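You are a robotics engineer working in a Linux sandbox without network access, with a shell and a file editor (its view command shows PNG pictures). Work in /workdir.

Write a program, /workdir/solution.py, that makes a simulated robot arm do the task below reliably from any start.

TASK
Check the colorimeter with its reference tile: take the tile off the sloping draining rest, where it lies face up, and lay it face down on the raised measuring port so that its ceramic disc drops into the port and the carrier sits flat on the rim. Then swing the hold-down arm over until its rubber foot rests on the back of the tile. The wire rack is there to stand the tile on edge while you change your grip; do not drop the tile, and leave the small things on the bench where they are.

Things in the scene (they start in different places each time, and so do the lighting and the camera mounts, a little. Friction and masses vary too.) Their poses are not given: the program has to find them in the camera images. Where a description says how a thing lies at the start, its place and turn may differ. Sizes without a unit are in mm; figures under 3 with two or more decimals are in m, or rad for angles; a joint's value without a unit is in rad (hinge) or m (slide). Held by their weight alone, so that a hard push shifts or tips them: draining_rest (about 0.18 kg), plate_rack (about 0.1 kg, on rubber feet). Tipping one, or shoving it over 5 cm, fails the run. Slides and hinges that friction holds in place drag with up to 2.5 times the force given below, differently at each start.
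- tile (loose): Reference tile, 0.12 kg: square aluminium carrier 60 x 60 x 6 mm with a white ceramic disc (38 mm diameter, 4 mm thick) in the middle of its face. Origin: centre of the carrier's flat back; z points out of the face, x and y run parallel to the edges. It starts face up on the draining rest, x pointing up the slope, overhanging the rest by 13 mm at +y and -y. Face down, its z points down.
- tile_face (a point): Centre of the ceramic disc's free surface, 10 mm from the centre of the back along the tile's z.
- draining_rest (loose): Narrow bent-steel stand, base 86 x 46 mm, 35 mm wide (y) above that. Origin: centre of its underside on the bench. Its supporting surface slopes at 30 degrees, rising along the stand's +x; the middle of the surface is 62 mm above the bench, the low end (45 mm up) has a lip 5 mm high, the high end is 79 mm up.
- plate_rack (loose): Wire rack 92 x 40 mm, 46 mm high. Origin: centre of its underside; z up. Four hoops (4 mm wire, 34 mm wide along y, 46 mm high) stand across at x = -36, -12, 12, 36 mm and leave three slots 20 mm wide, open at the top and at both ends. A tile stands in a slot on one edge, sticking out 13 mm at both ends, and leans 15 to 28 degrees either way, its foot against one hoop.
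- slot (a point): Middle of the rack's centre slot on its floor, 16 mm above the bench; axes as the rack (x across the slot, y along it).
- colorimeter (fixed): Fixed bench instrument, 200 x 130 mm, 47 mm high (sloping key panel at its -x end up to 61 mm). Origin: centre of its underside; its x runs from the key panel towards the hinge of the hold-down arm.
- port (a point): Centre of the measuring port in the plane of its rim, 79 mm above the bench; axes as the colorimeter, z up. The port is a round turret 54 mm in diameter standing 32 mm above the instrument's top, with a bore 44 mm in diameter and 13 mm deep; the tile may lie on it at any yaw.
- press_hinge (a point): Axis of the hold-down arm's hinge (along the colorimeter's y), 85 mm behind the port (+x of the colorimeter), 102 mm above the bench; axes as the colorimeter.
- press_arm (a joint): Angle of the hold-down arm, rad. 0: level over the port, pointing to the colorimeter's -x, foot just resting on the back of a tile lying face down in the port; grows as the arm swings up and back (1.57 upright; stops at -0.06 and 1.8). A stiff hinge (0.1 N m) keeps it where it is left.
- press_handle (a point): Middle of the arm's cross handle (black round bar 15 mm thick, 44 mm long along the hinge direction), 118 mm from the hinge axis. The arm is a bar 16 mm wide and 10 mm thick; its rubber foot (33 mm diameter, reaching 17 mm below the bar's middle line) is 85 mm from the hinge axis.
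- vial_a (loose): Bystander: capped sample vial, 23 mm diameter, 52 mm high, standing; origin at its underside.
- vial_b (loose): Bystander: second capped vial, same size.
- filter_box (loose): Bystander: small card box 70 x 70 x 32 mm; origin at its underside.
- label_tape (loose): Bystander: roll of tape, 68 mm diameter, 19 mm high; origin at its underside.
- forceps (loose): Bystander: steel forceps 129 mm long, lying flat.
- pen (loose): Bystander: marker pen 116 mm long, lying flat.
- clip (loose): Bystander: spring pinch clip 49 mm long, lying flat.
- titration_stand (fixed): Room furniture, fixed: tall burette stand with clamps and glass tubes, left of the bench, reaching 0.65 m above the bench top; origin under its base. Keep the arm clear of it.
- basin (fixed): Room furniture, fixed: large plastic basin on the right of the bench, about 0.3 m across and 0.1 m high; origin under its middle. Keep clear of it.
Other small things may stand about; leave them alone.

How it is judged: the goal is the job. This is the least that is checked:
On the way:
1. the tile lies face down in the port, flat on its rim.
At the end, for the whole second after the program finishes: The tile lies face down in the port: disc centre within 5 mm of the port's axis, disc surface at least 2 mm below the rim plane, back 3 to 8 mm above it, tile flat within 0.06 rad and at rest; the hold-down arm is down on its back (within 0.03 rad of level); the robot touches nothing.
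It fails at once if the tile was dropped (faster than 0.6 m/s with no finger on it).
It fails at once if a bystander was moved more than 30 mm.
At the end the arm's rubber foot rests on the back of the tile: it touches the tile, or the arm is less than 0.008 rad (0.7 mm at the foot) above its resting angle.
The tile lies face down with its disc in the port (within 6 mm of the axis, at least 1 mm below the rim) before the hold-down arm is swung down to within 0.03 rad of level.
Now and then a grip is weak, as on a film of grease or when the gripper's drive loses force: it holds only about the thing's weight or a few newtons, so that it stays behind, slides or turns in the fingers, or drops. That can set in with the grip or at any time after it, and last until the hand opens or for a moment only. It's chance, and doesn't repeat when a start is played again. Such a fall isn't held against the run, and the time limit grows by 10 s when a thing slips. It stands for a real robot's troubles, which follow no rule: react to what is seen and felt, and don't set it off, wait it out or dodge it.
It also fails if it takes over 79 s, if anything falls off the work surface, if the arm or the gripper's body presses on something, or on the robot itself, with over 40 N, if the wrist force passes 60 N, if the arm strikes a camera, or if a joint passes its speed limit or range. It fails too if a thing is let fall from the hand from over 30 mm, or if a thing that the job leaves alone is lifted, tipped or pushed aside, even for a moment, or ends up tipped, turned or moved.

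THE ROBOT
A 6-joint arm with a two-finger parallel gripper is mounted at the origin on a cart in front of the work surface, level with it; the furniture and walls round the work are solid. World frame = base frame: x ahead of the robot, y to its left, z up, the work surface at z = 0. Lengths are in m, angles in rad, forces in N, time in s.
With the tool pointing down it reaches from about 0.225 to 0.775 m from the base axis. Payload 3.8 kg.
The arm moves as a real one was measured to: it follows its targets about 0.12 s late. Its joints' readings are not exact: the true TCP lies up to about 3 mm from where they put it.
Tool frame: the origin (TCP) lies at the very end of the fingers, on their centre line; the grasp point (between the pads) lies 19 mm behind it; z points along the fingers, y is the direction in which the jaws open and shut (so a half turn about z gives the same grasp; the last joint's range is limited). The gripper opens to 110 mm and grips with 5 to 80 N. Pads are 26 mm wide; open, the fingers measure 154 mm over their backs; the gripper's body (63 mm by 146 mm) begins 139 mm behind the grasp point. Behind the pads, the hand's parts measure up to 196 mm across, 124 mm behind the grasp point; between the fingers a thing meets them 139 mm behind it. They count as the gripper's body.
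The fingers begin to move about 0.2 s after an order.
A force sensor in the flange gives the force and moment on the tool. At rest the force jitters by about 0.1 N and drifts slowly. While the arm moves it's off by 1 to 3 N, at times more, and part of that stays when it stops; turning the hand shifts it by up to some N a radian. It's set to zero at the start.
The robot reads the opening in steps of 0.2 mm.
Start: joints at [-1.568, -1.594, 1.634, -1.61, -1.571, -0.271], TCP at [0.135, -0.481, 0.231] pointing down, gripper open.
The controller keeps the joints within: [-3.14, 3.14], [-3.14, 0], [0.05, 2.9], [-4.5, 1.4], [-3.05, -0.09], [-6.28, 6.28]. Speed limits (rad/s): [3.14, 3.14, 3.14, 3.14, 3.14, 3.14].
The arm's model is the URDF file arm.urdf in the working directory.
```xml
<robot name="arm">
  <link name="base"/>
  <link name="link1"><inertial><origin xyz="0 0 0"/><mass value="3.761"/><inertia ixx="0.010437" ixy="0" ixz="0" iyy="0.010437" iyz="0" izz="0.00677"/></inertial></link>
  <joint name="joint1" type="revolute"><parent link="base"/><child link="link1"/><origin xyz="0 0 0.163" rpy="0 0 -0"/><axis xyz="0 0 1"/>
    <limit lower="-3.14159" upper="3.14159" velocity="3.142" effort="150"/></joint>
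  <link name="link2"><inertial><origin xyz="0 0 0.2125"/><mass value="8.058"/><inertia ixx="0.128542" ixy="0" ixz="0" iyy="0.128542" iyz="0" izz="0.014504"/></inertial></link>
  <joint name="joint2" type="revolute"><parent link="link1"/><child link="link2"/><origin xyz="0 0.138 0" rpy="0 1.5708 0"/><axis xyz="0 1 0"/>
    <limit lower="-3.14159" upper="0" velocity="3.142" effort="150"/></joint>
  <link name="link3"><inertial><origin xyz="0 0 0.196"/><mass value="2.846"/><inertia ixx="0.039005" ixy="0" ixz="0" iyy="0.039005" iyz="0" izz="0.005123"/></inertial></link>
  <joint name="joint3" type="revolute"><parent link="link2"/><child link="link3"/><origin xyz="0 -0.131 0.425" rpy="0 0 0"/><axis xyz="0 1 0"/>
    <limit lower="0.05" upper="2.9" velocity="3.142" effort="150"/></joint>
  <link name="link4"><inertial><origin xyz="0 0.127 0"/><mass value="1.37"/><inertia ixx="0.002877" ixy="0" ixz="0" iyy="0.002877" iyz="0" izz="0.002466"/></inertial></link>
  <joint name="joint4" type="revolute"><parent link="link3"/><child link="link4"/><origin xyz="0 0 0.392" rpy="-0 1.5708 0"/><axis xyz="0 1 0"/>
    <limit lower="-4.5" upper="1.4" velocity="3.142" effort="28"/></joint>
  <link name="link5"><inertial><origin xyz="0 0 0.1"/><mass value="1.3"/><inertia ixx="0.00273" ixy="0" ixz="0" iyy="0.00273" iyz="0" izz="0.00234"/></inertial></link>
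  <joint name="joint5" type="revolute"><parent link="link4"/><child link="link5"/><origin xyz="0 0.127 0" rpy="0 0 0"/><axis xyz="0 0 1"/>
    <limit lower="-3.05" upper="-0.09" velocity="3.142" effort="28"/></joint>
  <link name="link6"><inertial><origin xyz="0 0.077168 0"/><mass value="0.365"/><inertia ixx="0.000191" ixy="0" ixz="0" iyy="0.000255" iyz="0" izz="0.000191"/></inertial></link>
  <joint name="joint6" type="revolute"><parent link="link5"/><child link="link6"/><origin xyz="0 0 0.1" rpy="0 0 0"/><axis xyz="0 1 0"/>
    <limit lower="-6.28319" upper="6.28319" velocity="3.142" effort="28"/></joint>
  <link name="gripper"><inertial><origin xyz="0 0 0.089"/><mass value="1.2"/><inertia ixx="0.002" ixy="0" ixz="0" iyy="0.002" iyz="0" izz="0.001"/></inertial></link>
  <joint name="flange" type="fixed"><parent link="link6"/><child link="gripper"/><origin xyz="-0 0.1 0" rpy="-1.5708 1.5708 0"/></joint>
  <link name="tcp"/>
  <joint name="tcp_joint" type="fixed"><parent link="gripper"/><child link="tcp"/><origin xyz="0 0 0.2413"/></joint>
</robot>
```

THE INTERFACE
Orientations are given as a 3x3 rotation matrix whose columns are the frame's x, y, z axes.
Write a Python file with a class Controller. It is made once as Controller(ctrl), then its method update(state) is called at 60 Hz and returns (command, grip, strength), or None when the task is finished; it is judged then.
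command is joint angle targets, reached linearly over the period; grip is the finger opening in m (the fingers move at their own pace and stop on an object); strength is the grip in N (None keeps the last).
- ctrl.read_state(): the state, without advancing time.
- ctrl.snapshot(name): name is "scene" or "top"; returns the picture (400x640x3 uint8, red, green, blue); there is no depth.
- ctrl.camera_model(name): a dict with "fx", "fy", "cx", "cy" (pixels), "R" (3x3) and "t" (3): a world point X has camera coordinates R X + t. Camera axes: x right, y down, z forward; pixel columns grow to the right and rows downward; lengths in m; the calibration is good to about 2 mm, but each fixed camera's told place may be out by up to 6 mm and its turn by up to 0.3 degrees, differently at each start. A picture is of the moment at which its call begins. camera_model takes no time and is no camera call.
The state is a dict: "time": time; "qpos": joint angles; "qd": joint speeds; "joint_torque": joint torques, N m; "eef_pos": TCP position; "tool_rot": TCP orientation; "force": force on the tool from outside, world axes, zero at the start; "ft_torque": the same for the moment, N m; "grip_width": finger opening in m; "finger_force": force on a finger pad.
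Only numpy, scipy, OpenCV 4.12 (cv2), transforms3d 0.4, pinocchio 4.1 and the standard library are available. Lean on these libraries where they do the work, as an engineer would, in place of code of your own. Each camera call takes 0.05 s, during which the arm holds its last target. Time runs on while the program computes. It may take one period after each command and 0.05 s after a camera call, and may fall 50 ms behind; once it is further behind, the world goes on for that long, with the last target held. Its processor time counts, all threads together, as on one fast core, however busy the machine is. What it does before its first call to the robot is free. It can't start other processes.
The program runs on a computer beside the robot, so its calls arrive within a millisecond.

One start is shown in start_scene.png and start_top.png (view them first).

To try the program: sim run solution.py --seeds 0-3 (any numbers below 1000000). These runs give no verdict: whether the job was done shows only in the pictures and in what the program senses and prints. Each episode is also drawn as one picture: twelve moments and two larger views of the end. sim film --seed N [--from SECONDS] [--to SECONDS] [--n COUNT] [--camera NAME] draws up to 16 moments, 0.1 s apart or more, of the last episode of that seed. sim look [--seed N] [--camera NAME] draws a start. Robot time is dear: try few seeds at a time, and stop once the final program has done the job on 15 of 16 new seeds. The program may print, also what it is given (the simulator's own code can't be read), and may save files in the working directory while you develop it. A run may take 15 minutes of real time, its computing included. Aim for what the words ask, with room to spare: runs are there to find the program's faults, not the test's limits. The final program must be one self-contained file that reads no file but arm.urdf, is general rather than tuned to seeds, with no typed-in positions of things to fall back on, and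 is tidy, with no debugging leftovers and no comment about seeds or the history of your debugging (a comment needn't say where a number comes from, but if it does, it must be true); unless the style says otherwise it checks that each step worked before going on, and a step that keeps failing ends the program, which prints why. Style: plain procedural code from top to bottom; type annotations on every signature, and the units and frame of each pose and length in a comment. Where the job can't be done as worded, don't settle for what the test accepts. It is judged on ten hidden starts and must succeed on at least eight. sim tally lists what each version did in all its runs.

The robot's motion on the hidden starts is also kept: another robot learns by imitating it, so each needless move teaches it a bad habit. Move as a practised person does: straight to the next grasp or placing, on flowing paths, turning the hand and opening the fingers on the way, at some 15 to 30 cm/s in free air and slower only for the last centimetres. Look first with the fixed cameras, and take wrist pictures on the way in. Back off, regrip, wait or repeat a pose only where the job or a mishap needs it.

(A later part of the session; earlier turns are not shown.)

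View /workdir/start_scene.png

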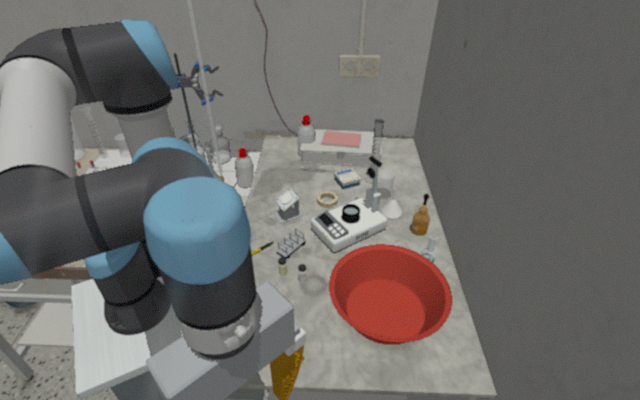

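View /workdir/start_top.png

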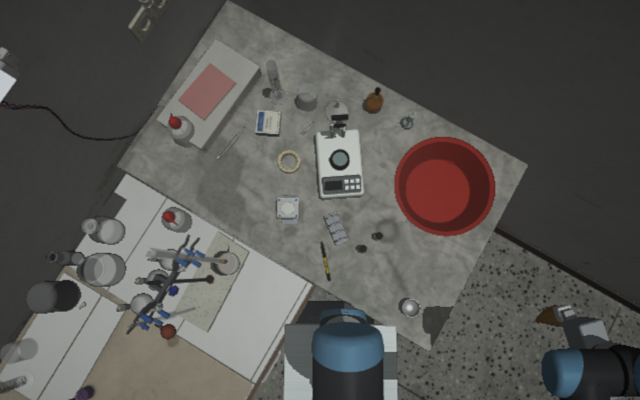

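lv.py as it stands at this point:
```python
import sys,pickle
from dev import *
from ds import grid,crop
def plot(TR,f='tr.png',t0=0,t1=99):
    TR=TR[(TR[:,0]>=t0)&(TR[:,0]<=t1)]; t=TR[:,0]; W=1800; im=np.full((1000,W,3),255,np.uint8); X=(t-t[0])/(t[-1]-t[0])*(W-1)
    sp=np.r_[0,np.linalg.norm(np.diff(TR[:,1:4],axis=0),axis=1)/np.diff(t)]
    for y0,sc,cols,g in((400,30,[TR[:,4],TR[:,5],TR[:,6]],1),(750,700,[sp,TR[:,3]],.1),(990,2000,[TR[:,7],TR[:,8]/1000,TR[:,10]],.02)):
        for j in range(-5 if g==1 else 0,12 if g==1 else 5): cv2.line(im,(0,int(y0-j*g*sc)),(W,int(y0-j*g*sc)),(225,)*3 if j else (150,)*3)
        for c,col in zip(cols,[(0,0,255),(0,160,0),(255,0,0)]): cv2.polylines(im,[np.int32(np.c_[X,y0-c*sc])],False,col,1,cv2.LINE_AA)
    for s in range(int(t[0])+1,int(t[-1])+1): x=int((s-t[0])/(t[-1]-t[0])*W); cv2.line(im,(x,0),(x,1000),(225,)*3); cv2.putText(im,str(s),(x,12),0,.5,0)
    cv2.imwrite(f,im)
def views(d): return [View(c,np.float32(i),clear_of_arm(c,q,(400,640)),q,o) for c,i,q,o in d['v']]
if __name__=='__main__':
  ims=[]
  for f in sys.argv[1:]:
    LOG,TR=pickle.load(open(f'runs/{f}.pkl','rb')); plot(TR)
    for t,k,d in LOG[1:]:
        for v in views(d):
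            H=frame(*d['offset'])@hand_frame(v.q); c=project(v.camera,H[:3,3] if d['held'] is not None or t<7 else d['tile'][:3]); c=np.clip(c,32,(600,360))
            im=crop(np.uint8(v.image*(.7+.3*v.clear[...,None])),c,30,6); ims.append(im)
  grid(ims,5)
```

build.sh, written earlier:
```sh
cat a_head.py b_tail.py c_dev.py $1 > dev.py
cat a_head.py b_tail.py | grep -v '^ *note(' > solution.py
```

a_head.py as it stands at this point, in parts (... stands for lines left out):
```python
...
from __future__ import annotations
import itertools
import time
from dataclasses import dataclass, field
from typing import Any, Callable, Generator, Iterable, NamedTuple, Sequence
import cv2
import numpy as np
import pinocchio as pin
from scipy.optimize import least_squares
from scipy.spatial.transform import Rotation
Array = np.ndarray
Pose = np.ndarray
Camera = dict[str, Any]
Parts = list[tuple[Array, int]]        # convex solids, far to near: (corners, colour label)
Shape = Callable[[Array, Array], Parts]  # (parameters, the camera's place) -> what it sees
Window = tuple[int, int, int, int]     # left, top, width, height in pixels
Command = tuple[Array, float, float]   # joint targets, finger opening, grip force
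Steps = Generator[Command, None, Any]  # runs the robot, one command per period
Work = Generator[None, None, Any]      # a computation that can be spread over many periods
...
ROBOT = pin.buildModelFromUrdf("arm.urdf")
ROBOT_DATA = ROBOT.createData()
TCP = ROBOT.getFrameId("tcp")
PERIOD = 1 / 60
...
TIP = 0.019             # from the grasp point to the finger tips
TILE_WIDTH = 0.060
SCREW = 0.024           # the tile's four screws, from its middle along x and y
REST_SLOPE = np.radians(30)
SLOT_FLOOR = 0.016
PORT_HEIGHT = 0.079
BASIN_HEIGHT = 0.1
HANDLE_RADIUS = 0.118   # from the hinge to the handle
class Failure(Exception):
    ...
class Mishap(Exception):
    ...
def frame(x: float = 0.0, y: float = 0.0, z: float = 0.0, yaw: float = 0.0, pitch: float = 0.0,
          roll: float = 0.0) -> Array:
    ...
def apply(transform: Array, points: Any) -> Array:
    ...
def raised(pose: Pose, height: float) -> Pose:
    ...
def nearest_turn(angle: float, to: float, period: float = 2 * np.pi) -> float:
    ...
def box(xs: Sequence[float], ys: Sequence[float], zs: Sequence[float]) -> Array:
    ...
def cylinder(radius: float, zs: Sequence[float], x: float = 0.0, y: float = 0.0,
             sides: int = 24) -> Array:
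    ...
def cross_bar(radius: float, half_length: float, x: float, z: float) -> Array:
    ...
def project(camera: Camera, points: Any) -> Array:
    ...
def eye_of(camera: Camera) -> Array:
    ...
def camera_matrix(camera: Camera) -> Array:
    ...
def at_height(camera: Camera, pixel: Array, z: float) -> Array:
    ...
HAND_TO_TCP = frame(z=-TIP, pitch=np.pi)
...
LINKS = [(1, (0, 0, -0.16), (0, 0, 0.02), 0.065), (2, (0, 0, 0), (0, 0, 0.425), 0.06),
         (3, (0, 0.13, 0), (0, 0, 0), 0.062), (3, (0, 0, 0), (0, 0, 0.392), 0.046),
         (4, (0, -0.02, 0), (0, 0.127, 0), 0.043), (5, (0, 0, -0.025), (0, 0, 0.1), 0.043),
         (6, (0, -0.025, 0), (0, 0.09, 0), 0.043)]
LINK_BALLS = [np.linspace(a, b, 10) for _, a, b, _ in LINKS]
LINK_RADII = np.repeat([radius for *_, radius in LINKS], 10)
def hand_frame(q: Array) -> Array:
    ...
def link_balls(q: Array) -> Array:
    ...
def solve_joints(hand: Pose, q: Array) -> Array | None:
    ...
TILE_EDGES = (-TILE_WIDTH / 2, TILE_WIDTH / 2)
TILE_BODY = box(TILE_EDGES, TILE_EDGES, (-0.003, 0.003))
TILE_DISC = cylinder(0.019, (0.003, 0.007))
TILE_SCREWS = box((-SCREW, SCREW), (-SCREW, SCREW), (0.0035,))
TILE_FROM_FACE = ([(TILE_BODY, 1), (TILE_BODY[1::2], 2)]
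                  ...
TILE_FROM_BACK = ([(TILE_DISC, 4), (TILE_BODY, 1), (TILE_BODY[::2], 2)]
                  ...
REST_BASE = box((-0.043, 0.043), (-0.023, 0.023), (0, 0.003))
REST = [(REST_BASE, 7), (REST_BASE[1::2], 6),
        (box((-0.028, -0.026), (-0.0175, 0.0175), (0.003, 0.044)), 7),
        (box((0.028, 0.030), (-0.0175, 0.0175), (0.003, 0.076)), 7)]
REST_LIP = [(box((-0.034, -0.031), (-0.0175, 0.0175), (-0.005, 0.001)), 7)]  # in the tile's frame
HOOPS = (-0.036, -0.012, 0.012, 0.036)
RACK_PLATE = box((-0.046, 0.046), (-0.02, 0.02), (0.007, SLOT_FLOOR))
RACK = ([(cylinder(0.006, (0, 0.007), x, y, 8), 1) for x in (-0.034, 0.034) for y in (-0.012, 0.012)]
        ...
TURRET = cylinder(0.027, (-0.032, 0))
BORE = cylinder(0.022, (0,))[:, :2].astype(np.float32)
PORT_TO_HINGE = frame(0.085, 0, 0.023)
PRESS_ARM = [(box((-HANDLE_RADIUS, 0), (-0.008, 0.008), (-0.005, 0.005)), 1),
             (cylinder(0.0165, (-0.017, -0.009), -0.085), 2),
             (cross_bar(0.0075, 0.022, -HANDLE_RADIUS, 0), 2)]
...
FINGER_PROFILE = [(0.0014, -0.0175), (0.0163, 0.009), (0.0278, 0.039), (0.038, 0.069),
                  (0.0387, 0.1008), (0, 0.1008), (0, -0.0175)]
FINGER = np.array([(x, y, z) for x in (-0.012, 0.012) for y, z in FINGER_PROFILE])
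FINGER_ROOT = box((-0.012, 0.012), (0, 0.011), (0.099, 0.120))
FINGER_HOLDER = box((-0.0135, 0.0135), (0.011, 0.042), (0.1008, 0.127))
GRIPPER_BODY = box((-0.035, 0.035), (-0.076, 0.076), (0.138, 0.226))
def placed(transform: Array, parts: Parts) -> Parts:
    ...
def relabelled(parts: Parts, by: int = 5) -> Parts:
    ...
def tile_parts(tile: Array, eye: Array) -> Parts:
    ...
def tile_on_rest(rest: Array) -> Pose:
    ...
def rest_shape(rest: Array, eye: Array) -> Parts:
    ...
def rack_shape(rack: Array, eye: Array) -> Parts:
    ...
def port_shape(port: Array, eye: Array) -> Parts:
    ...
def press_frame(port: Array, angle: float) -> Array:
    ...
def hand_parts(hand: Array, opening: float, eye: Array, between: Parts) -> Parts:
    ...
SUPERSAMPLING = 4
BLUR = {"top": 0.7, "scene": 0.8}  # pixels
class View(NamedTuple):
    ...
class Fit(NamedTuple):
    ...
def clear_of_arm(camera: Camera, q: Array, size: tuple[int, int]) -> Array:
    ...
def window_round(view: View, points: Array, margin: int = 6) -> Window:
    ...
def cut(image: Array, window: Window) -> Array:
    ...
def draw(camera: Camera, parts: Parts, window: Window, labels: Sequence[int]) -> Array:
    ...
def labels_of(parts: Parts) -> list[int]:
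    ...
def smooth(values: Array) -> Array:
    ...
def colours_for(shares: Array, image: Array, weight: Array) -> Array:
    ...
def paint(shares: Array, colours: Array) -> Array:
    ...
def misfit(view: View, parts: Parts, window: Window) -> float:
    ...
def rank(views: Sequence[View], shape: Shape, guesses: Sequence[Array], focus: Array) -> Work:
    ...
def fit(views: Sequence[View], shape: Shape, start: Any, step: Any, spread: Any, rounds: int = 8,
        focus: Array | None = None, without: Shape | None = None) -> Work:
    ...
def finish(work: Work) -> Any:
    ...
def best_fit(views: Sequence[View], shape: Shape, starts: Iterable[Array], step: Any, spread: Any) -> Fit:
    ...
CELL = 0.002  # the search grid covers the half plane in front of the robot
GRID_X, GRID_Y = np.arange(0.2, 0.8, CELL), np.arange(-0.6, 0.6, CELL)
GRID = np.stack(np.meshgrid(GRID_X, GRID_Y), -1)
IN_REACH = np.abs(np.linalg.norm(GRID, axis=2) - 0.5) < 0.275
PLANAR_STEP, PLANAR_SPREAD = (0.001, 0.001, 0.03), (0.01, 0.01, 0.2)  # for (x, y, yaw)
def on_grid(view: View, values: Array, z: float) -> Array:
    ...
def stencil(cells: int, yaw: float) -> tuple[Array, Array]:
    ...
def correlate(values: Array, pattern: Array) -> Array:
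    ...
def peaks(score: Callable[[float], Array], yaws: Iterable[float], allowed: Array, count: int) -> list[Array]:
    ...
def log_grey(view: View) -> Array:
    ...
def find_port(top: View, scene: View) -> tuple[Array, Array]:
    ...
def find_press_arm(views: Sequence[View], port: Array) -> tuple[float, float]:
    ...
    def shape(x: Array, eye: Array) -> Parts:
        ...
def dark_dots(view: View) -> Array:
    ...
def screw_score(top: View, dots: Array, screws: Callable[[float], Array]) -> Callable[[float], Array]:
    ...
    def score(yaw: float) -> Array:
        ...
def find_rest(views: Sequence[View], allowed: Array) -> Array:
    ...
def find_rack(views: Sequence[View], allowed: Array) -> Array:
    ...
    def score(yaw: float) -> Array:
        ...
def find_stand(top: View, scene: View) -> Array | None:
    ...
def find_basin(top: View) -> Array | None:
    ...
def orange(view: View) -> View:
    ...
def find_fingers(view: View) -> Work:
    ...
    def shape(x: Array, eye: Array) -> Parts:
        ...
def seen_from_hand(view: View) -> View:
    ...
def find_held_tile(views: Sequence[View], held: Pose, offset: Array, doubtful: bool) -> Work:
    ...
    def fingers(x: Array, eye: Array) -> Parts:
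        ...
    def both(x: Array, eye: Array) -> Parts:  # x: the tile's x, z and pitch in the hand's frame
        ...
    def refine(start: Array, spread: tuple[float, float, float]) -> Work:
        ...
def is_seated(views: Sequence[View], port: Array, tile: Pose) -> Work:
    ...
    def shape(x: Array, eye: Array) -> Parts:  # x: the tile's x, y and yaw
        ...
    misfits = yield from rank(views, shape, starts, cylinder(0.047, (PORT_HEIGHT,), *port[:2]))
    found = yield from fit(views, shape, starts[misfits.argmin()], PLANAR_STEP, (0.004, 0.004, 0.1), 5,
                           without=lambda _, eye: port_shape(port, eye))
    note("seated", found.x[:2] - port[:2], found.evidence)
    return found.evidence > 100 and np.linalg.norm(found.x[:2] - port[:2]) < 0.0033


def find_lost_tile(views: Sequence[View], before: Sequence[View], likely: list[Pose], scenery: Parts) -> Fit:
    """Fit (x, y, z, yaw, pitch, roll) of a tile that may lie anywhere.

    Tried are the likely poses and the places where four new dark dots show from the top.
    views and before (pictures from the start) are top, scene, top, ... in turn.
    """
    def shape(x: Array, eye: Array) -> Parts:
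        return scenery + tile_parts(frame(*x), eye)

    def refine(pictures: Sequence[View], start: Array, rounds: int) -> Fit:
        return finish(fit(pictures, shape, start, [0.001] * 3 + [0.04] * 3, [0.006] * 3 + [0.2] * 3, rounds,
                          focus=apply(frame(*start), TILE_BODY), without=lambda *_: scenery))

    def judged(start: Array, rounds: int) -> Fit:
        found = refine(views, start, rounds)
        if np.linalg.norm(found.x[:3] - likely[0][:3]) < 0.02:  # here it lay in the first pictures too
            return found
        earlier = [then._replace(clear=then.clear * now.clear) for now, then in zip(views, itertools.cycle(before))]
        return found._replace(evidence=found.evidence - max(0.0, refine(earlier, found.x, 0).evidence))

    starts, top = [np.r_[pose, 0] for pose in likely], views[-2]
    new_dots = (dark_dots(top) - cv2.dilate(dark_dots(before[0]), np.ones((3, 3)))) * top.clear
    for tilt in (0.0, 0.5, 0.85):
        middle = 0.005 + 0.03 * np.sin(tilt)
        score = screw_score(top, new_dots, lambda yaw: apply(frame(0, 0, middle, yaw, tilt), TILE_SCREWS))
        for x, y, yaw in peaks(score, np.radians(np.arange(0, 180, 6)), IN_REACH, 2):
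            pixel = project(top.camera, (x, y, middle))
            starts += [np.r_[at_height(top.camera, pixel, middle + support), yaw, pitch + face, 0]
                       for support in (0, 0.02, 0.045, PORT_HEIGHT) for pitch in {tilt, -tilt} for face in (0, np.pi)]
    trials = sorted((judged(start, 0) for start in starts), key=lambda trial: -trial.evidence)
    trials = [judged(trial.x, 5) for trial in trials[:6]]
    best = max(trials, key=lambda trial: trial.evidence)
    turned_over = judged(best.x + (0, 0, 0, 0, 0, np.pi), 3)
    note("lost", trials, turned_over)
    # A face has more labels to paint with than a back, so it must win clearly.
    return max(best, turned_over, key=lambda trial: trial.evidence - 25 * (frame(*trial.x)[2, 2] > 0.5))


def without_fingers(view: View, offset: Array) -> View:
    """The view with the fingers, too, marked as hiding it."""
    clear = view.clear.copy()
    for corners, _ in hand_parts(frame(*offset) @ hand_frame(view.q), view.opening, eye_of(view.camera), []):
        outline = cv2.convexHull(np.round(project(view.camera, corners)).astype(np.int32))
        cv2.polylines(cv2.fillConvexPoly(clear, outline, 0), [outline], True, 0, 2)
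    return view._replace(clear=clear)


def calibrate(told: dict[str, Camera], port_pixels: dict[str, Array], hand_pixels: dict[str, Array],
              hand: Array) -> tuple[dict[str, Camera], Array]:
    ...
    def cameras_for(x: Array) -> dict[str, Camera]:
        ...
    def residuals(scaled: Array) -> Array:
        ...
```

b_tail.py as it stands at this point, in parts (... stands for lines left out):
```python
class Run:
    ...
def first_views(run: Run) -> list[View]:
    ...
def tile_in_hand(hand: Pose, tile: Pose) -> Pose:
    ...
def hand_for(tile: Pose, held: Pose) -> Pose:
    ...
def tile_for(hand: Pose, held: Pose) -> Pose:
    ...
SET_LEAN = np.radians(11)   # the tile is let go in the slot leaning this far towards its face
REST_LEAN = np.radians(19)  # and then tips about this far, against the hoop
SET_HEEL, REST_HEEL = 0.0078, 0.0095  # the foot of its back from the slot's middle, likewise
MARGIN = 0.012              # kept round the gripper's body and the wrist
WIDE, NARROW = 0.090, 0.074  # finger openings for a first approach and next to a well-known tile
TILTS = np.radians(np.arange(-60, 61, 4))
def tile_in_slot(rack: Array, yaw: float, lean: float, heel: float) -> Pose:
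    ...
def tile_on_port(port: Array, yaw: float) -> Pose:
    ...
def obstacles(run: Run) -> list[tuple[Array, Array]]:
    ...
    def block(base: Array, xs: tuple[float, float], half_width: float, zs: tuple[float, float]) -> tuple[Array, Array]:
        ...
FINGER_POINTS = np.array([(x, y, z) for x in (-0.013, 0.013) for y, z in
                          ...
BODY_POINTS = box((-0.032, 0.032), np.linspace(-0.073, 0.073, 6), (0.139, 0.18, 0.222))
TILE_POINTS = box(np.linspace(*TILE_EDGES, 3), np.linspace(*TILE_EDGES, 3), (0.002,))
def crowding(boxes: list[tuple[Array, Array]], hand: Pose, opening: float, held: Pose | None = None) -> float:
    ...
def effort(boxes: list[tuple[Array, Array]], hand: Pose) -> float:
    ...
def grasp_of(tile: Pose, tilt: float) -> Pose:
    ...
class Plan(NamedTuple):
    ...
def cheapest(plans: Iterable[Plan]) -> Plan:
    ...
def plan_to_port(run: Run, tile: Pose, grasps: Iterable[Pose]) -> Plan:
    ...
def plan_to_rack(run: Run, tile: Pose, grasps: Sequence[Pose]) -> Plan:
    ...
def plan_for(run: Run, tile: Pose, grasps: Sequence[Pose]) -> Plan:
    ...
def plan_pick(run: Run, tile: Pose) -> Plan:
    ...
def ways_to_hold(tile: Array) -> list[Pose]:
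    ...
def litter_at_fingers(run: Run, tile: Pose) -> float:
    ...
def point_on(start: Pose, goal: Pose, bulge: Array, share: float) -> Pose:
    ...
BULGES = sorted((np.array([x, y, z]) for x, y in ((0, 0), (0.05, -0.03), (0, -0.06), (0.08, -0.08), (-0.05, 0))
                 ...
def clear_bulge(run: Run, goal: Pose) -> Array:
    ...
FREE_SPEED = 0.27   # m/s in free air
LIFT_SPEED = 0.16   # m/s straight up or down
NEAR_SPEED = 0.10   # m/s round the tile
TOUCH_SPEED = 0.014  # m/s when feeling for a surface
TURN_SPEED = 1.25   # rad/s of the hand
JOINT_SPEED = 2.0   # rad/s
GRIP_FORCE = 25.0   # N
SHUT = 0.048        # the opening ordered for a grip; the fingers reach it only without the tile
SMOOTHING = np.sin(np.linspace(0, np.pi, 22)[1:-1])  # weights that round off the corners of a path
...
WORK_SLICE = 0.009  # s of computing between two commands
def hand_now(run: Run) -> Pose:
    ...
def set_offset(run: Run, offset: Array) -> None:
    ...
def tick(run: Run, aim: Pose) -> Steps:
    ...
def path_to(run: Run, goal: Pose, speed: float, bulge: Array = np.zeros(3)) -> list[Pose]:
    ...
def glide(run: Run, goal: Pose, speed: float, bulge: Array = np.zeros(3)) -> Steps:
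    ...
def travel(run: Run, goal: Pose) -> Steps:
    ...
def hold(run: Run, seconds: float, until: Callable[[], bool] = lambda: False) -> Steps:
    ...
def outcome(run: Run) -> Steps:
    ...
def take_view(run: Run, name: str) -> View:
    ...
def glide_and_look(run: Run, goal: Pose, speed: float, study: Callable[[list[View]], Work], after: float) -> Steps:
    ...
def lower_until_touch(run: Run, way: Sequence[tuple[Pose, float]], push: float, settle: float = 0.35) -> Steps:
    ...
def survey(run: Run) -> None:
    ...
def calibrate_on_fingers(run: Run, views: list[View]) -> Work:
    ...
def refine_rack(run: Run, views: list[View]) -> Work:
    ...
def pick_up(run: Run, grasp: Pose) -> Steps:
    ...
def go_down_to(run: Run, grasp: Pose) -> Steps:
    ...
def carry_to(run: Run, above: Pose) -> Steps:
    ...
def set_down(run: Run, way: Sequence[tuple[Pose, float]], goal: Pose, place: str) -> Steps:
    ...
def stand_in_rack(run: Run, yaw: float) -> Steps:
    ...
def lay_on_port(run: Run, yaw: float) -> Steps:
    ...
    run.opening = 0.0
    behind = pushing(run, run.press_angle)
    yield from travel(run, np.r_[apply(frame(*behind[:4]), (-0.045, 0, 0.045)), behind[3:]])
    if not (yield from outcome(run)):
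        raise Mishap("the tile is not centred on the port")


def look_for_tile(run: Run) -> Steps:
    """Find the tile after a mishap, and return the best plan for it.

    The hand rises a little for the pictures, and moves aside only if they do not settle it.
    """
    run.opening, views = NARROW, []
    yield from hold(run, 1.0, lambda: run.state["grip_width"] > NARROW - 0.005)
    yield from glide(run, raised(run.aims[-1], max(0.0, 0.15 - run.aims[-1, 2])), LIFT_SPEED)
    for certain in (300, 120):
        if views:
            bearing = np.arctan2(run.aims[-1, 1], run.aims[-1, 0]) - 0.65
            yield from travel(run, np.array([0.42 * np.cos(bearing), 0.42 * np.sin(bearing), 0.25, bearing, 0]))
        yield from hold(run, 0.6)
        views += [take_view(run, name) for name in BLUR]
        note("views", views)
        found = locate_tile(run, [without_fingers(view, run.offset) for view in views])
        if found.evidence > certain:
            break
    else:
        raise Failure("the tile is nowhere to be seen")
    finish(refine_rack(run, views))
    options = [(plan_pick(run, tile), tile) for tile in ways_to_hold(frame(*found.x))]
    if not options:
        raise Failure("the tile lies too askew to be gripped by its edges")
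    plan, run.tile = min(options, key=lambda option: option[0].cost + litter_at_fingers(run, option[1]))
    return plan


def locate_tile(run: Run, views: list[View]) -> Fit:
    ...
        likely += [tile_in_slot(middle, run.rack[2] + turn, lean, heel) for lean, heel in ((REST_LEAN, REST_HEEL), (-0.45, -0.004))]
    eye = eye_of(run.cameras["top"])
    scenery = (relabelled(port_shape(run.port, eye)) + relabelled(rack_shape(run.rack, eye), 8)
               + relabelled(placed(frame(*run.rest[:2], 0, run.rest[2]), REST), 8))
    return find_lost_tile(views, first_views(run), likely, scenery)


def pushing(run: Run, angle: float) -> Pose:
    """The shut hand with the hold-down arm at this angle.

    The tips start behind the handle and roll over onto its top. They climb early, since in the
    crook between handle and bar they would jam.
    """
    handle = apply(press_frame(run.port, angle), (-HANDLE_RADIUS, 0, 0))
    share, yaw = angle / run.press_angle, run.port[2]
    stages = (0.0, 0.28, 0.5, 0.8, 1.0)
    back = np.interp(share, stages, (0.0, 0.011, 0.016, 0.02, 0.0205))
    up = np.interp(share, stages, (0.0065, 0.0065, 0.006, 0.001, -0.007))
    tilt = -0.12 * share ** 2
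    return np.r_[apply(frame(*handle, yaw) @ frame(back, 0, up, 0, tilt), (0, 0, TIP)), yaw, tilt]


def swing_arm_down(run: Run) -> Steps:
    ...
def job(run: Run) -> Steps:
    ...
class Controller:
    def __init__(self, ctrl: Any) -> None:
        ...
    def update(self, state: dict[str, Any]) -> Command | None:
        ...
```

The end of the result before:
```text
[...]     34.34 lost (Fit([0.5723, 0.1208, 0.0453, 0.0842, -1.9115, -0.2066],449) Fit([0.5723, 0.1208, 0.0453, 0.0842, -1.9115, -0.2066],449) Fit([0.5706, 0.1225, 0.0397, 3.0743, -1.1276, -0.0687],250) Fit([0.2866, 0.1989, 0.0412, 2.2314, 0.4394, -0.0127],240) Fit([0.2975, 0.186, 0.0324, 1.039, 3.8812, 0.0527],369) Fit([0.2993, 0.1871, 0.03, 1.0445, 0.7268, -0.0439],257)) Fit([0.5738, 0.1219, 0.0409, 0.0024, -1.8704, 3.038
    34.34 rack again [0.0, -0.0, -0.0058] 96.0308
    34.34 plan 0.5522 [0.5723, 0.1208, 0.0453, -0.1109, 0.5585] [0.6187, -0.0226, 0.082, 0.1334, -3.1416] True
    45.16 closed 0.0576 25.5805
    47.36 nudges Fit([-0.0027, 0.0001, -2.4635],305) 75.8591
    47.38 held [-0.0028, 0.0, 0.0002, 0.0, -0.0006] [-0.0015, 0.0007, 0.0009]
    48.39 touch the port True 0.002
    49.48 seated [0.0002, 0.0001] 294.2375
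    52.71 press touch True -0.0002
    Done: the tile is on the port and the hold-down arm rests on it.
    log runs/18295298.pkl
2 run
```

```bash
cd /workdir; mkdir -p sab; mv runs/18289293.pkl runs/18295298.pkl sab/; python - <<'E'
from lv import *
ims=[]
for f in('18289293','18295298'):
    LOG,TR=pickle.load(open(f'sab/{f}.pkl','rb'))
    for t,k,d in LOG[2:]:
        if d['held'] is not None or t>35: continue
        for v in views(d)[-2:]:
            v=without_fingers(v,d['offset']); im=crop(np.uint8(v.image*(.6+.4*v.clear[...,None])),project(v.camera,d['tile'][:3]),55,4); cv2.putText(im,f'{t:.1f}',(5,20),0,.7,(255,255,0),2); ims.append(im)
grid(ims,4)
E
```

View /workdir/v.png

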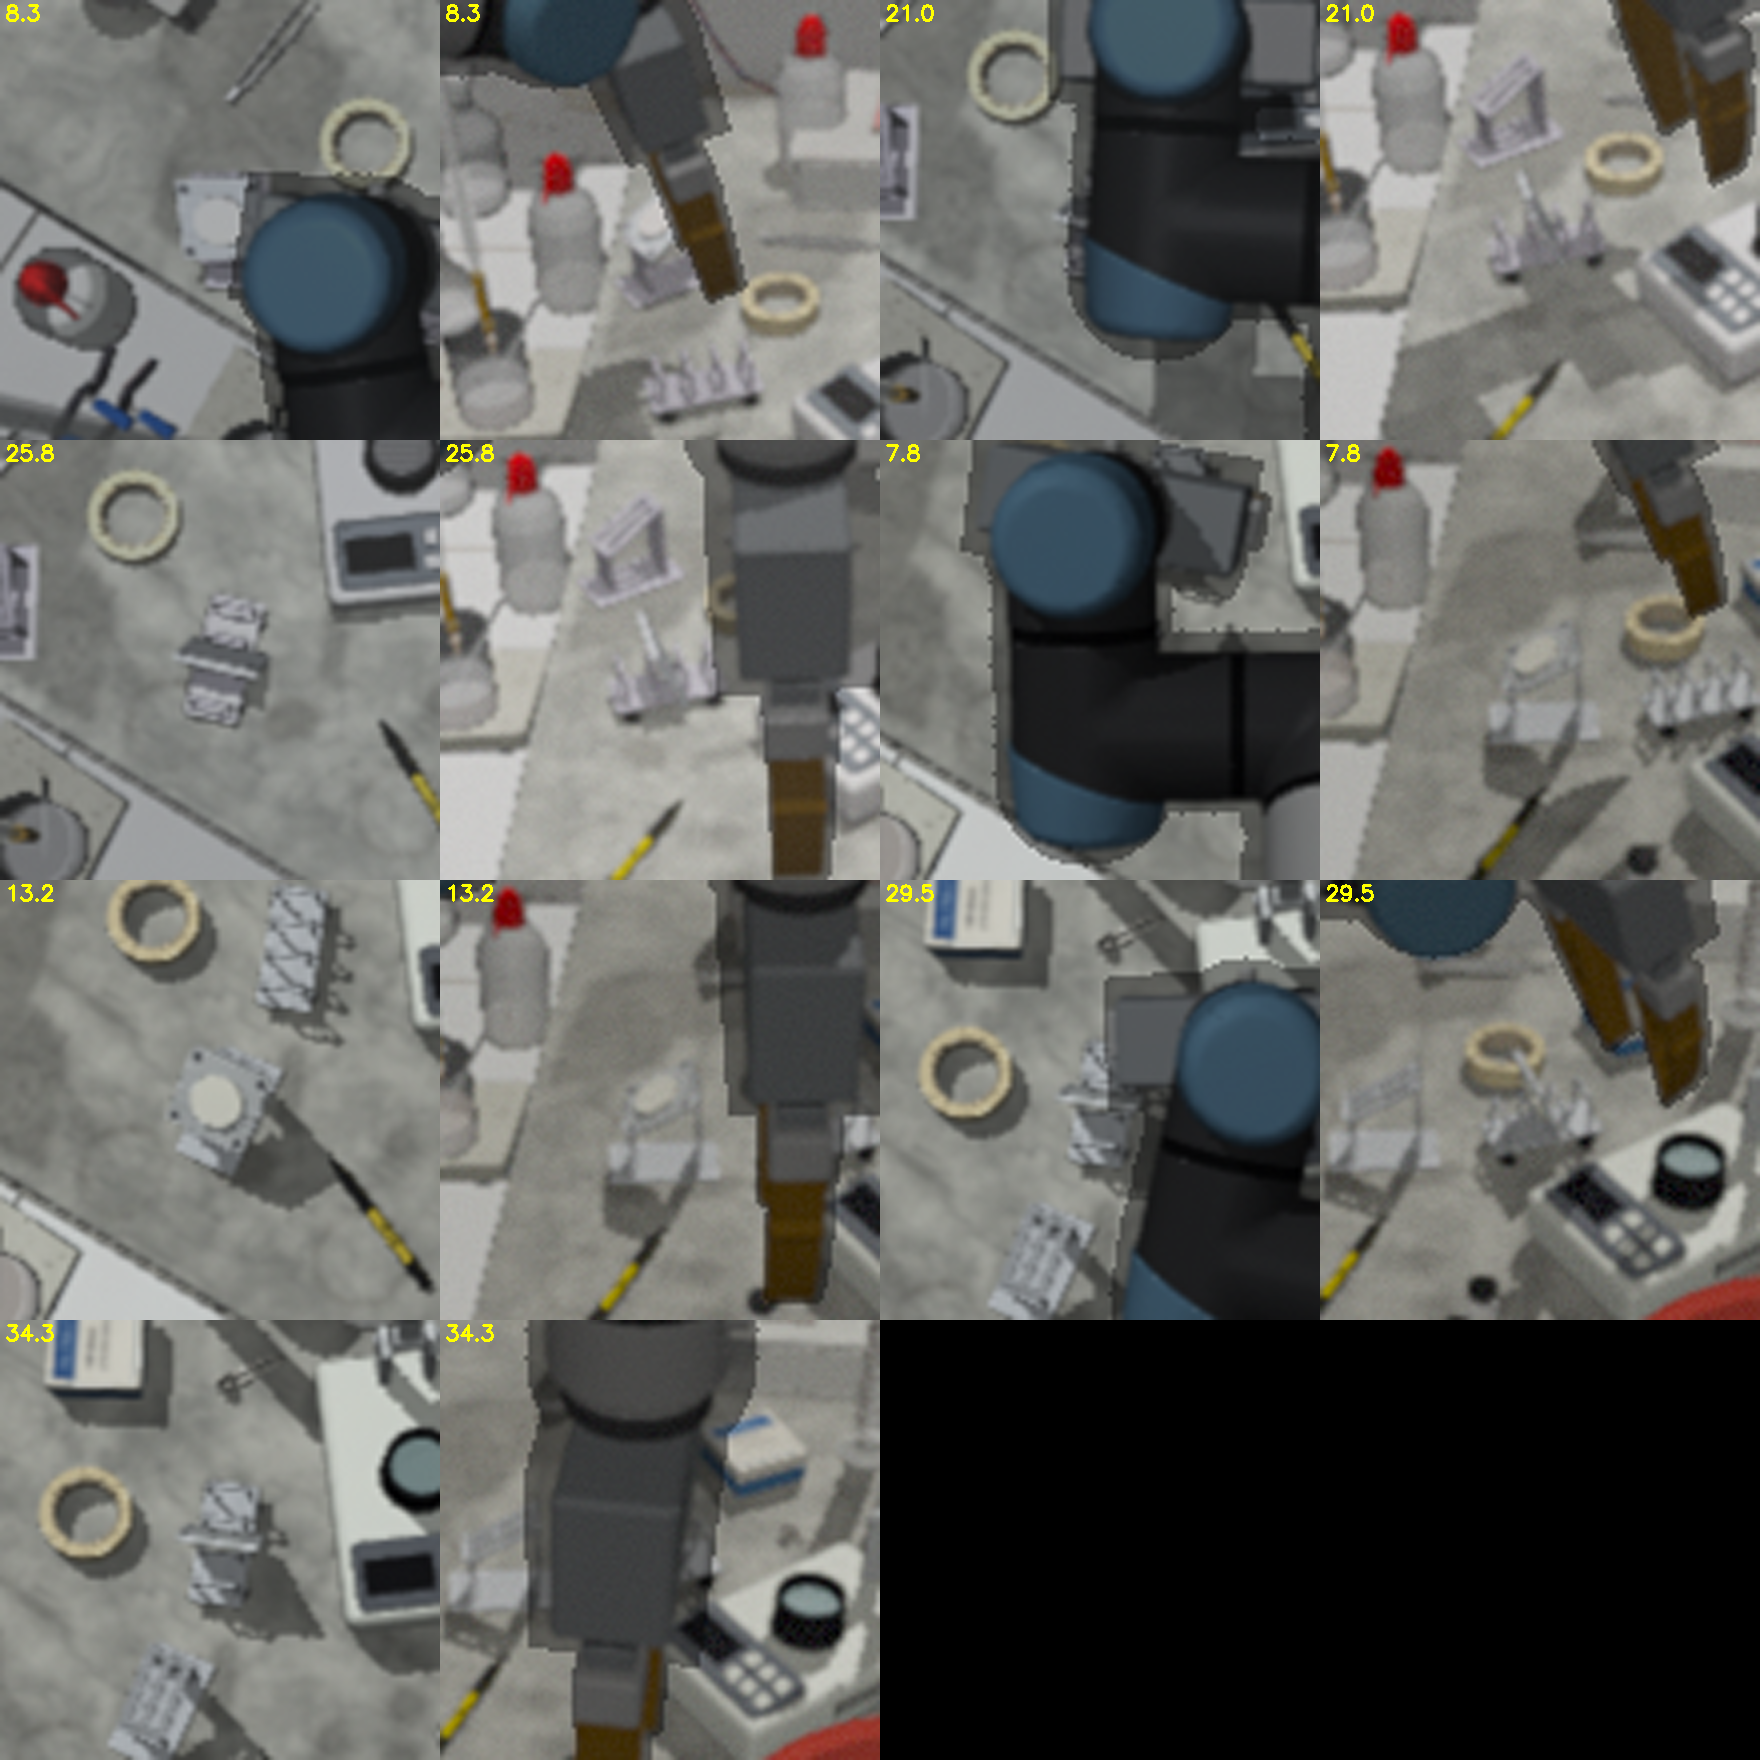

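```bash
cd /workdir; python - <<'E'
s=open('a_head.py').read()
a=s.index("def find_lost_tile"); b=s.index("def without_fingers")
s=s[:a]+'''def fit_loose_tile(views: Sequence[View], scenery: Parts, start: Array, spread: Sequence[float], rounds: int) -> Fit:
    """Fit (x, y, z, yaw, pitch, roll) of the tile among the scenery."""
    at = frame(*start)
    near = [part for part in scenery if np.linalg.norm(part[0].mean(0) - start[:3]) < 0.075]
    heights = [(corners - start[:3]) @ at[:3, 2] for corners, _ in near]

    def shape(x: Array, eye: Array) -> Parts:
        side = np.sign(at[:3, 2] @ (eye - start[:3]))
        in_front = [(side * height).min() > 0.002 for height in heights]
        return ([part for part, front in zip(near, in_front) if not front] + tile_parts(frame(*x), eye)
                + [part for part, front in zip(near, in_front) if front])

    return finish(fit(views, shape, start, [0.001] * 3 + [0.04] * 3, spread, rounds,
                      focus=apply(at, TILE_BODY), without=lambda *_: near))


def screws_showing(tile: Array, top: View, dots: Array) -> int:
    """How many of the screws of a tile with this frame have a dot at their place in the top picture."""
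    upper = TILE_SCREWS * (1, 1, np.sign(tile[2, 2]))
    pixels = np.round(project(top.camera, apply(tile, upper))).astype(int)
    return sum(cut(dots, (column - 1, row - 1, 3, 3)).max(initial=0) > 0.045 for column, row in pixels)


def find_lost_tile(views: Sequence[View], first_top: View, supported: list[Pose], allowed: Array, scenery: Parts) -> Fit:
    """Fit (x, y, z, yaw, pitch, roll) of the tile after a mishap; views are top, scene, top, ... in turn.

    Tried are the poses in which something supports it, and the allowed places where new dots show.
    """
    held_firm, free = (0.002, 0.002, 0.0005, 0.02, 0.03, 0.005), (0.005, 0.005, 0.004, 0.2, 0.15, 0.1)
    top = views[-2]
    dots = dark_dots(top) * top.clear
    new_dots = dots - cv2.dilate(dark_dots(first_top), np.ones((3, 3))) / 2
    groups = [([np.r_[pose, 0] for pose in supported], held_firm, dots)]
    for tilt in (0.0, 0.5, 0.85):
        middle = 0.005 + 0.03 * np.sin(tilt)
        score = screw_score(top, new_dots, lambda yaw: apply(frame(0, 0, middle, yaw, tilt), TILE_SCREWS))
        for x, y, yaw in peaks(score, np.radians(np.arange(0, 180 if tilt else 90, 6)), allowed, 2):
            if screws_showing(frame(x, y, middle, yaw, tilt), top, new_dots) >= 3:
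                pixel = project(top.camera, (x, y, middle))
                starts = [np.r_[at_height(top.camera, pixel, middle + support), yaw, np.pi + pitch, 0]
                          for support in (0, 0.02, 0.045, PORT_HEIGHT) for pitch in {tilt, -tilt}]
                groups.append((starts, free, new_dots))
    found = [Fit(np.zeros(6), 0.0)]
    for starts, spread, marks in groups:
        trials = sorted((fit_loose_tile(views, scenery, start, spread, 0) for start in starts), key=lambda trial: -trial.evidence)
        for trial in trials[:3 if spread is held_firm else 1]:
            trial = fit_loose_tile(views, scenery, trial.x, spread, 4)
            if spread is free:  # a face has more labels to paint with than a back, so it must win clearly
                face_up = fit_loose_tile(views, scenery, trial.x - (0, 0, 0.002, 0, 0, np.pi), spread, 3)
                note("faces", trial, face_up)
                trial = face_up if face_up.evidence > trial.evidence + 40 else trial
            on_edge = abs(frame(*trial.x)[2, 2]) < 0.6
            note("trial", trial, screws_showing(frame(*trial.x), top, marks))
            if on_edge or screws_showing(frame(*trial.x), top, marks) >= 3:
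                found.append(trial)
    return max(found, key=lambda trial: trial.evidence)


'''+s[b:]
open('a_head.py','w').write(s)
s=open('b_tail.py').read()
a=s.index("def look_for_tile"); b=s.index("def pushing(")
s=s[:a]+'''def seen_share(view: View, points: Array) -> Array:
    columns, rows = np.clip(project(view.camera, points).astype(int), 0, np.array(view.clear.shape[::-1]) - 1).T
    return view.clear[rows, columns]


def viewing_pose(run: Run, points: Array, earlier: list[View]) -> Pose:
    """A hand pose close by at which the robot hides few of the points, above all of those not seen yet."""
    weights = [2.0 * np.ones(len(points)), np.ones(len(points))]  # top, scene
    for weight, view in zip(itertools.cycle(weights), earlier):
        weight *= 1 - 0.8 * seen_share(view, points)
    boxes, here, best = obstacles(run), run.aims[-1], (np.inf, run.aims[-1])
    for x, y, z, tilt in itertools.product((-0.06, 0, 0.06), (0, -0.08, -0.16, -0.26), (0.17, 0.27), (0.25, 0.6)):
        pose = np.array([here[0] + x, here[1] + y, z, nearest_turn(0.0, here[3], np.pi), tilt])
        pose[4] *= np.cos(pose[3])
        q = solve_joints(pose, run.q)
        if q is None or crowding(boxes, pose, NARROW) > 0:
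            continue
        cost = 1.5 * np.linalg.norm(pose[:3] - here[:3]) + 0.2 * abs(pose[4] - here[4])
        for weight, view in zip(weights, first_views(run)):
            view = view._replace(clear=clear_of_arm(view.camera, q, view.clear.shape), q=q, opening=NARROW)
            cost += np.mean(weight * (1 - seen_share(without_fingers(view, run.offset), points)))
        best = min(best, (cost, pose), key=lambda option: option[0])
    return best[1]


def look_for_tile(run: Run) -> Steps:
    """Find the tile after a mishap, taking the hand out of the cameras' way; returns the plan for it."""
    lost_at, views = hand_now(run), []
    run.opening = NARROW
    yield from hold(run, 1.0, lambda: run.state["grip_width"] > NARROW - 0.005)
    yield from glide(run, raised(run.aims[-1], max(0.0, 0.14 - run.aims[-1, 2])), LIFT_SPEED)
    points = np.vstack([cylinder(0.03, (run.tile[2],), *run.tile[:2], 12), cylinder(0.045, (0.02,), *lost_at[:2], 12),
                        cylinder(0.1, (0.02,), *lost_at[:2], 12)])
    allowed = IN_REACH & (np.minimum(np.linalg.norm(GRID - lost_at[:2], axis=2), np.linalg.norm(GRID - run.tile[:2], axis=2)) < 0.2)
    for certain in (280, 170):
        yield from travel(run, viewing_pose(run, points, views))
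        yield from hold(run, 0.45)
        views += [without_fingers(take_view(run, name), run.offset) for name in BLUR]
        note("views", views)
        found = find_lost_tile(views, first_views(run)[0], supported_poses(run), allowed, scenery(run))
        if found.evidence > certain:
            break
    else:
        raise Failure("the tile is nowhere to be seen")
    finish(refine_rack(run, views))
    options = [(plan_pick(run, tile), tile) for tile in ways_to_hold(frame(*found.x))]
    if not options:
        raise Failure("the tile lies too askew to be gripped by its edges")
    plan, run.tile = min(options, key=lambda option: option[0].cost + litter_at_fingers(run, option[1]))
    return plan


def supported_poses(run: Run) -> list[Pose]:
    """The tile where it was last, on the rest, and leaning either way in each slot of the rack."""
    poses = [run.tile, tile_on_rest(run.rest)]
    for turn, slot in itertools.product((0, np.pi), (-0.024, 0, 0.024)):
        middle = apply(frame(*run.rack[:2], 0, run.rack[2]), (slot, 0, 0))
        poses += [tile_in_slot(middle, run.rack[2] + turn, lean, heel)
                  for lean, heel in ((REST_LEAN, REST_HEEL), (-0.45, -0.004))]
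    return poses


def scenery(run: Run) -> Parts:
    """The port, the rack and the rest, with labels that differ from the tile's."""
    eye = eye_of(run.cameras["top"])
    return (relabelled(port_shape(run.port, eye)) + relabelled(rack_shape(run.rack, eye), 8)
            + relabelled(placed(frame(*run.rest[:2], 0, run.rest[2]), REST), 8))


'''+s[b:]
open('b_tail.py','w').write(s)
E
sh build.sh
cat > t7.py <<'E'
import sys,glob
from lv import *
import dev
for f in sys.argv[1:]:
    LOG,TR=pickle.load(open(f,'rb')); first=views(LOG[0][2])
    for t,k,d in LOG[2:-1]:
        if d['held'] is not None or d['v'][0][3]<.07 : continue
        V=[without_fingers(v,d['offset']) for v in views(d)]
        r=Run(None,{},None,None); r.port,r.rack,r.rest,r.tile=d['port'],d['rack'],d['rest'],d['tile']; r.cameras={'top':V[0].camera}
        print(f,round(t,1),len(V)); t0=time.time()
        F=find_lost_tile(V,first[0]._replace(camera=V[0].camera),supported_poses(r),IN_REACH&(np.linalg.norm(GRID-r.tile[:2],axis=2)<.35),scenery(r)); print('  =>',F.x.round(3),round(F.evidence),round(time.time()-t0,1))
E
OMP_NUM_THREADS=1 python t7.py sab/*.pkl
```

```text
sab/18289293.pkl 8.3 2
0.00 trial Fit([0.4991, 0.3619, 0.0642, 0.0379, -0.5261, 0.001],610) 2
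0.00 trial Fit([0.4991, 0.3619, 0.0642, 0.0379, -0.5261, 0.001],610) 2
0.00 trial Fit([0.4852, 0.1948, 0.0455, 2.931, -1.904, -0.0006],24) 0
0.00 faces Fit([0.5067, 0.5455, 0.0003, 1.0589, 3.2458, 0.1116],142) Fit([0.5065, 0.5449, 0.0007, 1.053, 3.1708, -3.0326],152)
0.00 trial Fit([0.5067, 0.5455, 0.0003, 1.0589, 3.2458, 0.1116],142) 3
  => [0.507 0.546 0.    1.059 3.246 0.112] 142 1.0
sab/18289293.pkl 21.0 2
0.00 trial Fit([0.4411, 0.1996, 0.0418, -0.2257, -1.1235, -0.0012],61) 1
0.00 trial Fit([0.456, 0.1958, 0.0452, -0.2147, -1.8757, -0.0005],62) 1
0.00 trial Fit([0.456, 0.1958, 0.0452, -0.2147, -1.8757, -0.0005],62) 1
0.00 faces Fit([0.3314, 0.246, 0.004, 1.0125, 3.0562, 0.1229],256) Fit([0.3291, 0.2475, 0.0012, 0.981, 3.0587, -3.0737],438)
0.00 trial Fit([0.3291, 0.2475, 0.0012, 0.981, 3.0587, -3.0737],438) 2
  => [ 4.560e-01  1.960e-01  4.500e-02 -2.150e-01 -1.876e+00 -1.000e-03] 62 1.0
sab/18289293.pkl 25.8 4
0.00 trial Fit([0.4411, 0.1988, 0.0418, -0.2265, -1.1154, -0.0023],253) 2
0.00 trial Fit([0.4566, 0.1949, 0.0453, -0.2137, -1.8927, -0.0008],331) 3
0.00 trial Fit([0.4566, 0.1949, 0.0453, -0.2137, -1.8927, -0.0008],331) 3
0.00 faces Fit([0.3325, 0.2458, 0.0219, 1.032, 2.2586, -0.056],437) Fit([0.3329, 0.2467, 0.0213, 1.0984, 2.2758, -3.2531],379)
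0.00 trial Fit([0.3325, 0.2458, 0.0219, 1.032, 2.2586, -0.056],437) 1
  => [ 4.570e-01  1.950e-01  4.500e-02 -2.140e-01 -1.893e+00 -1.000e-03] 331 1.9
sab/18289293.pkl 36.2 2
0.00 trial Fit([0.2149, 0.2296, 0.0329, -2.2581, -0.6123, 0.0061],460) 0
0.00 trial Fit([0.4571, 0.1954, 0.0452, -0.2077, -1.9099, -0.001],262) 4
0.00 trial Fit([0.4421, 0.1998, 0.0419, -0.2081, -1.1298, -0.0009],133) 2
  => [ 4.57e-01  1.95e-01  4.50e-02 -2.08e-01 -1.91e+00 -1.00e-03] 262 1.0
sab/18295298.pkl 7.8 2
0.00 trial Fit([0.455, 0.1659, 0.0648, -0.426, -0.5004, 0.0008],134) 0
0.00 trial Fit([0.455, 0.1659, 0.0648, -0.426, -0.5004, 0.0008],134) 0
0.00 trial Fit([0.6037, 0.1183, 0.0454, 3.0313, -1.8839, 0.0005],-59) 0
0.00 faces Fit([0.4293, 0.4133, 0.0193, 1.0004, 3.7093, 0.0903],169) Fit([0.4298, 0.4132, 0.0178, 0.9847, 3.7198, -3.0416],145)
0.00 trial Fit([0.4293, 0.4133, 0.0193, 1.0004, 3.7093, 0.0903],169) 4
0.00 faces Fit([0.4234, 0.4057, 0.0467, 1.9698, 4.0167, 0.0049],111) Fit([0.4236, 0.4077, 0.0405, 1.9871, 4.0375, -3.1687],93)
0.00 trial Fit([0.4234, 0.4057, 0.0467, 1.9698, 4.0167, 0.0049],111) 3
0.00 faces Fit([0.4134, 0.3813, 0.0538, 1.2196, 2.207, 0.0411],217) Fit([0.4128, 0.3798, 0.0544, 1.2159, 2.2466, -3.0643],206)
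0.00 trial Fit([0.4134, 0.3813, 0.0538, 1.2196, 2.207, 0.0411],217) 3
  => [0.413 0.381 0.054 1.22  2.207 0.041] 217 1.5
sab/18295298.pkl 13.2 4
0.00 trial Fit([0.4562, 0.1661, 0.0648, -0.4256, -0.5193, 0.0014],595) 4
0.00 trial Fit([0.4562, 0.1661, 0.0648, -0.4256, -0.5193, 0.0014],595) 4
0.00 trial Fit([0.5963, 0.1162, 0.0452, -0.1249, -1.9158, 0.0003],-186) 3
0.00 faces Fit([0.4557, 0.1672, 0.0526, 1.1864, 3.0396, 0.0385],-27) Fit([0.4553, 0.1692, 0.0513, 1.1664, 3.0626, -3.1694],189)
0.00 trial Fit([0.4553, 0.1692, 0.0513, 1.1664, 3.0626, -3.1694],189) 4
0.00 faces Fit([0.4561, 0.1657, 0.0642, 2.7064, 3.6713, -0.0156],167) Fit([0.456, 0.166, 0.0652, 2.7035, 3.6535, -3.1165],606)
0.00 trial Fit([0.456, 0.166, 0.0652, 2.7035, 3.6535, -3.1165],606) 4
0.00 faces Fit([0.4295, 0.4137, 0.0179, 1.0116, 3.7034, 0.0672],362) Fit([0.43, 0.4135, 0.0161, 0.9864, 3.7245, -3.0275],287)
0.00 trial Fit([0.4295, 0.4137, 0.0179, 1.0116, 3.7034, 0.0672],362) 2
0.00 faces Fit([0.462, 0.172, 0.048, 1.1812, 3.9943, 0.0512],2) Fit([0.4598, 0.1697, 0.0452, 1.2565, 4.1005, -3.0429],68)
0.00 trial Fit([0.4598, 0.1697, 0.0452, 1.2565, 4.1005, -3.0429],68) 1
  => [ 0.456  0.166  0.065  2.703  3.654 -3.117] 606 4.3
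sab/18295298.pkl 29.5 2
0.00 trial Fit([0.5719, 0.1194, 0.0454, -0.1171, -1.9026, -0.0008],129) 2
0.00 trial Fit([0.5719, 0.1194, 0.0454, -0.1171, -1.9026, -0.0008],129) 2
0.00 trial Fit([0.5573, 0.1186, 0.0418, -0.1242, -1.1184, -0.0007],58) 2
0.00 faces Fit([0.3345, 0.2503, 0.0262, 1.0062, 4.0394, 0.0115],9) Fit([0.3353, 0.2506, 0.0243, 1.0094, 4.0492, -3.156],-7)
0.00 trial Fit([0.3345, 0.2503, 0.0262, 1.0062, 4.0394, 0.0115],9) 3
  => [ 5.720e-01  1.190e-01  4.500e-02 -1.170e-01 -1.903e+00 -1.000e-03] 129 1.4
sab/18295298.pkl 34.3 4
0.00 trial Fit([0.572, 0.1201, 0.0453, -0.121, -1.8978, 0.0001],339) 3
0.00 trial Fit([0.572, 0.1201, 0.0453, -0.121, -1.8978, 0.0001],339) 3
0.00 trial Fit([0.5576, 0.1186, 0.042, -0.1302, -1.1343, -0.0011],181) 2
0.00 faces Fit([0.3316, 0.2445, 0.0367, 1.0387, 3.6144, -0.0487],-52) Fit([0.3319, 0.245, 0.0333, 1.0287, 3.5765, -3.1486],-150)
0.00 trial Fit([0.3316, 0.2445, 0.0367, 1.0387, 3.6144, -0.0487],-52) 3
  => [ 0.572  0.12   0.045 -0.121 -1.898  0.   ] 339 2.1
sab/18295298.pkl 49.2 2
0.00 trial Fit([0.6183, -0.023, 0.0837, 0.1211, -3.1629, 0.0002],309) 2
0.00 trial Fit([0.4539, 0.1656, 0.0645, -0.4371, -0.514, -0.0002],-8) 2
0.00 trial Fit([0.5956, 0.1196, 0.0454, -0.1244, -1.9176, -0.0006],-113) 1
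  => [0. 0. 0. 0. 0. 0.] 0 0.9
```

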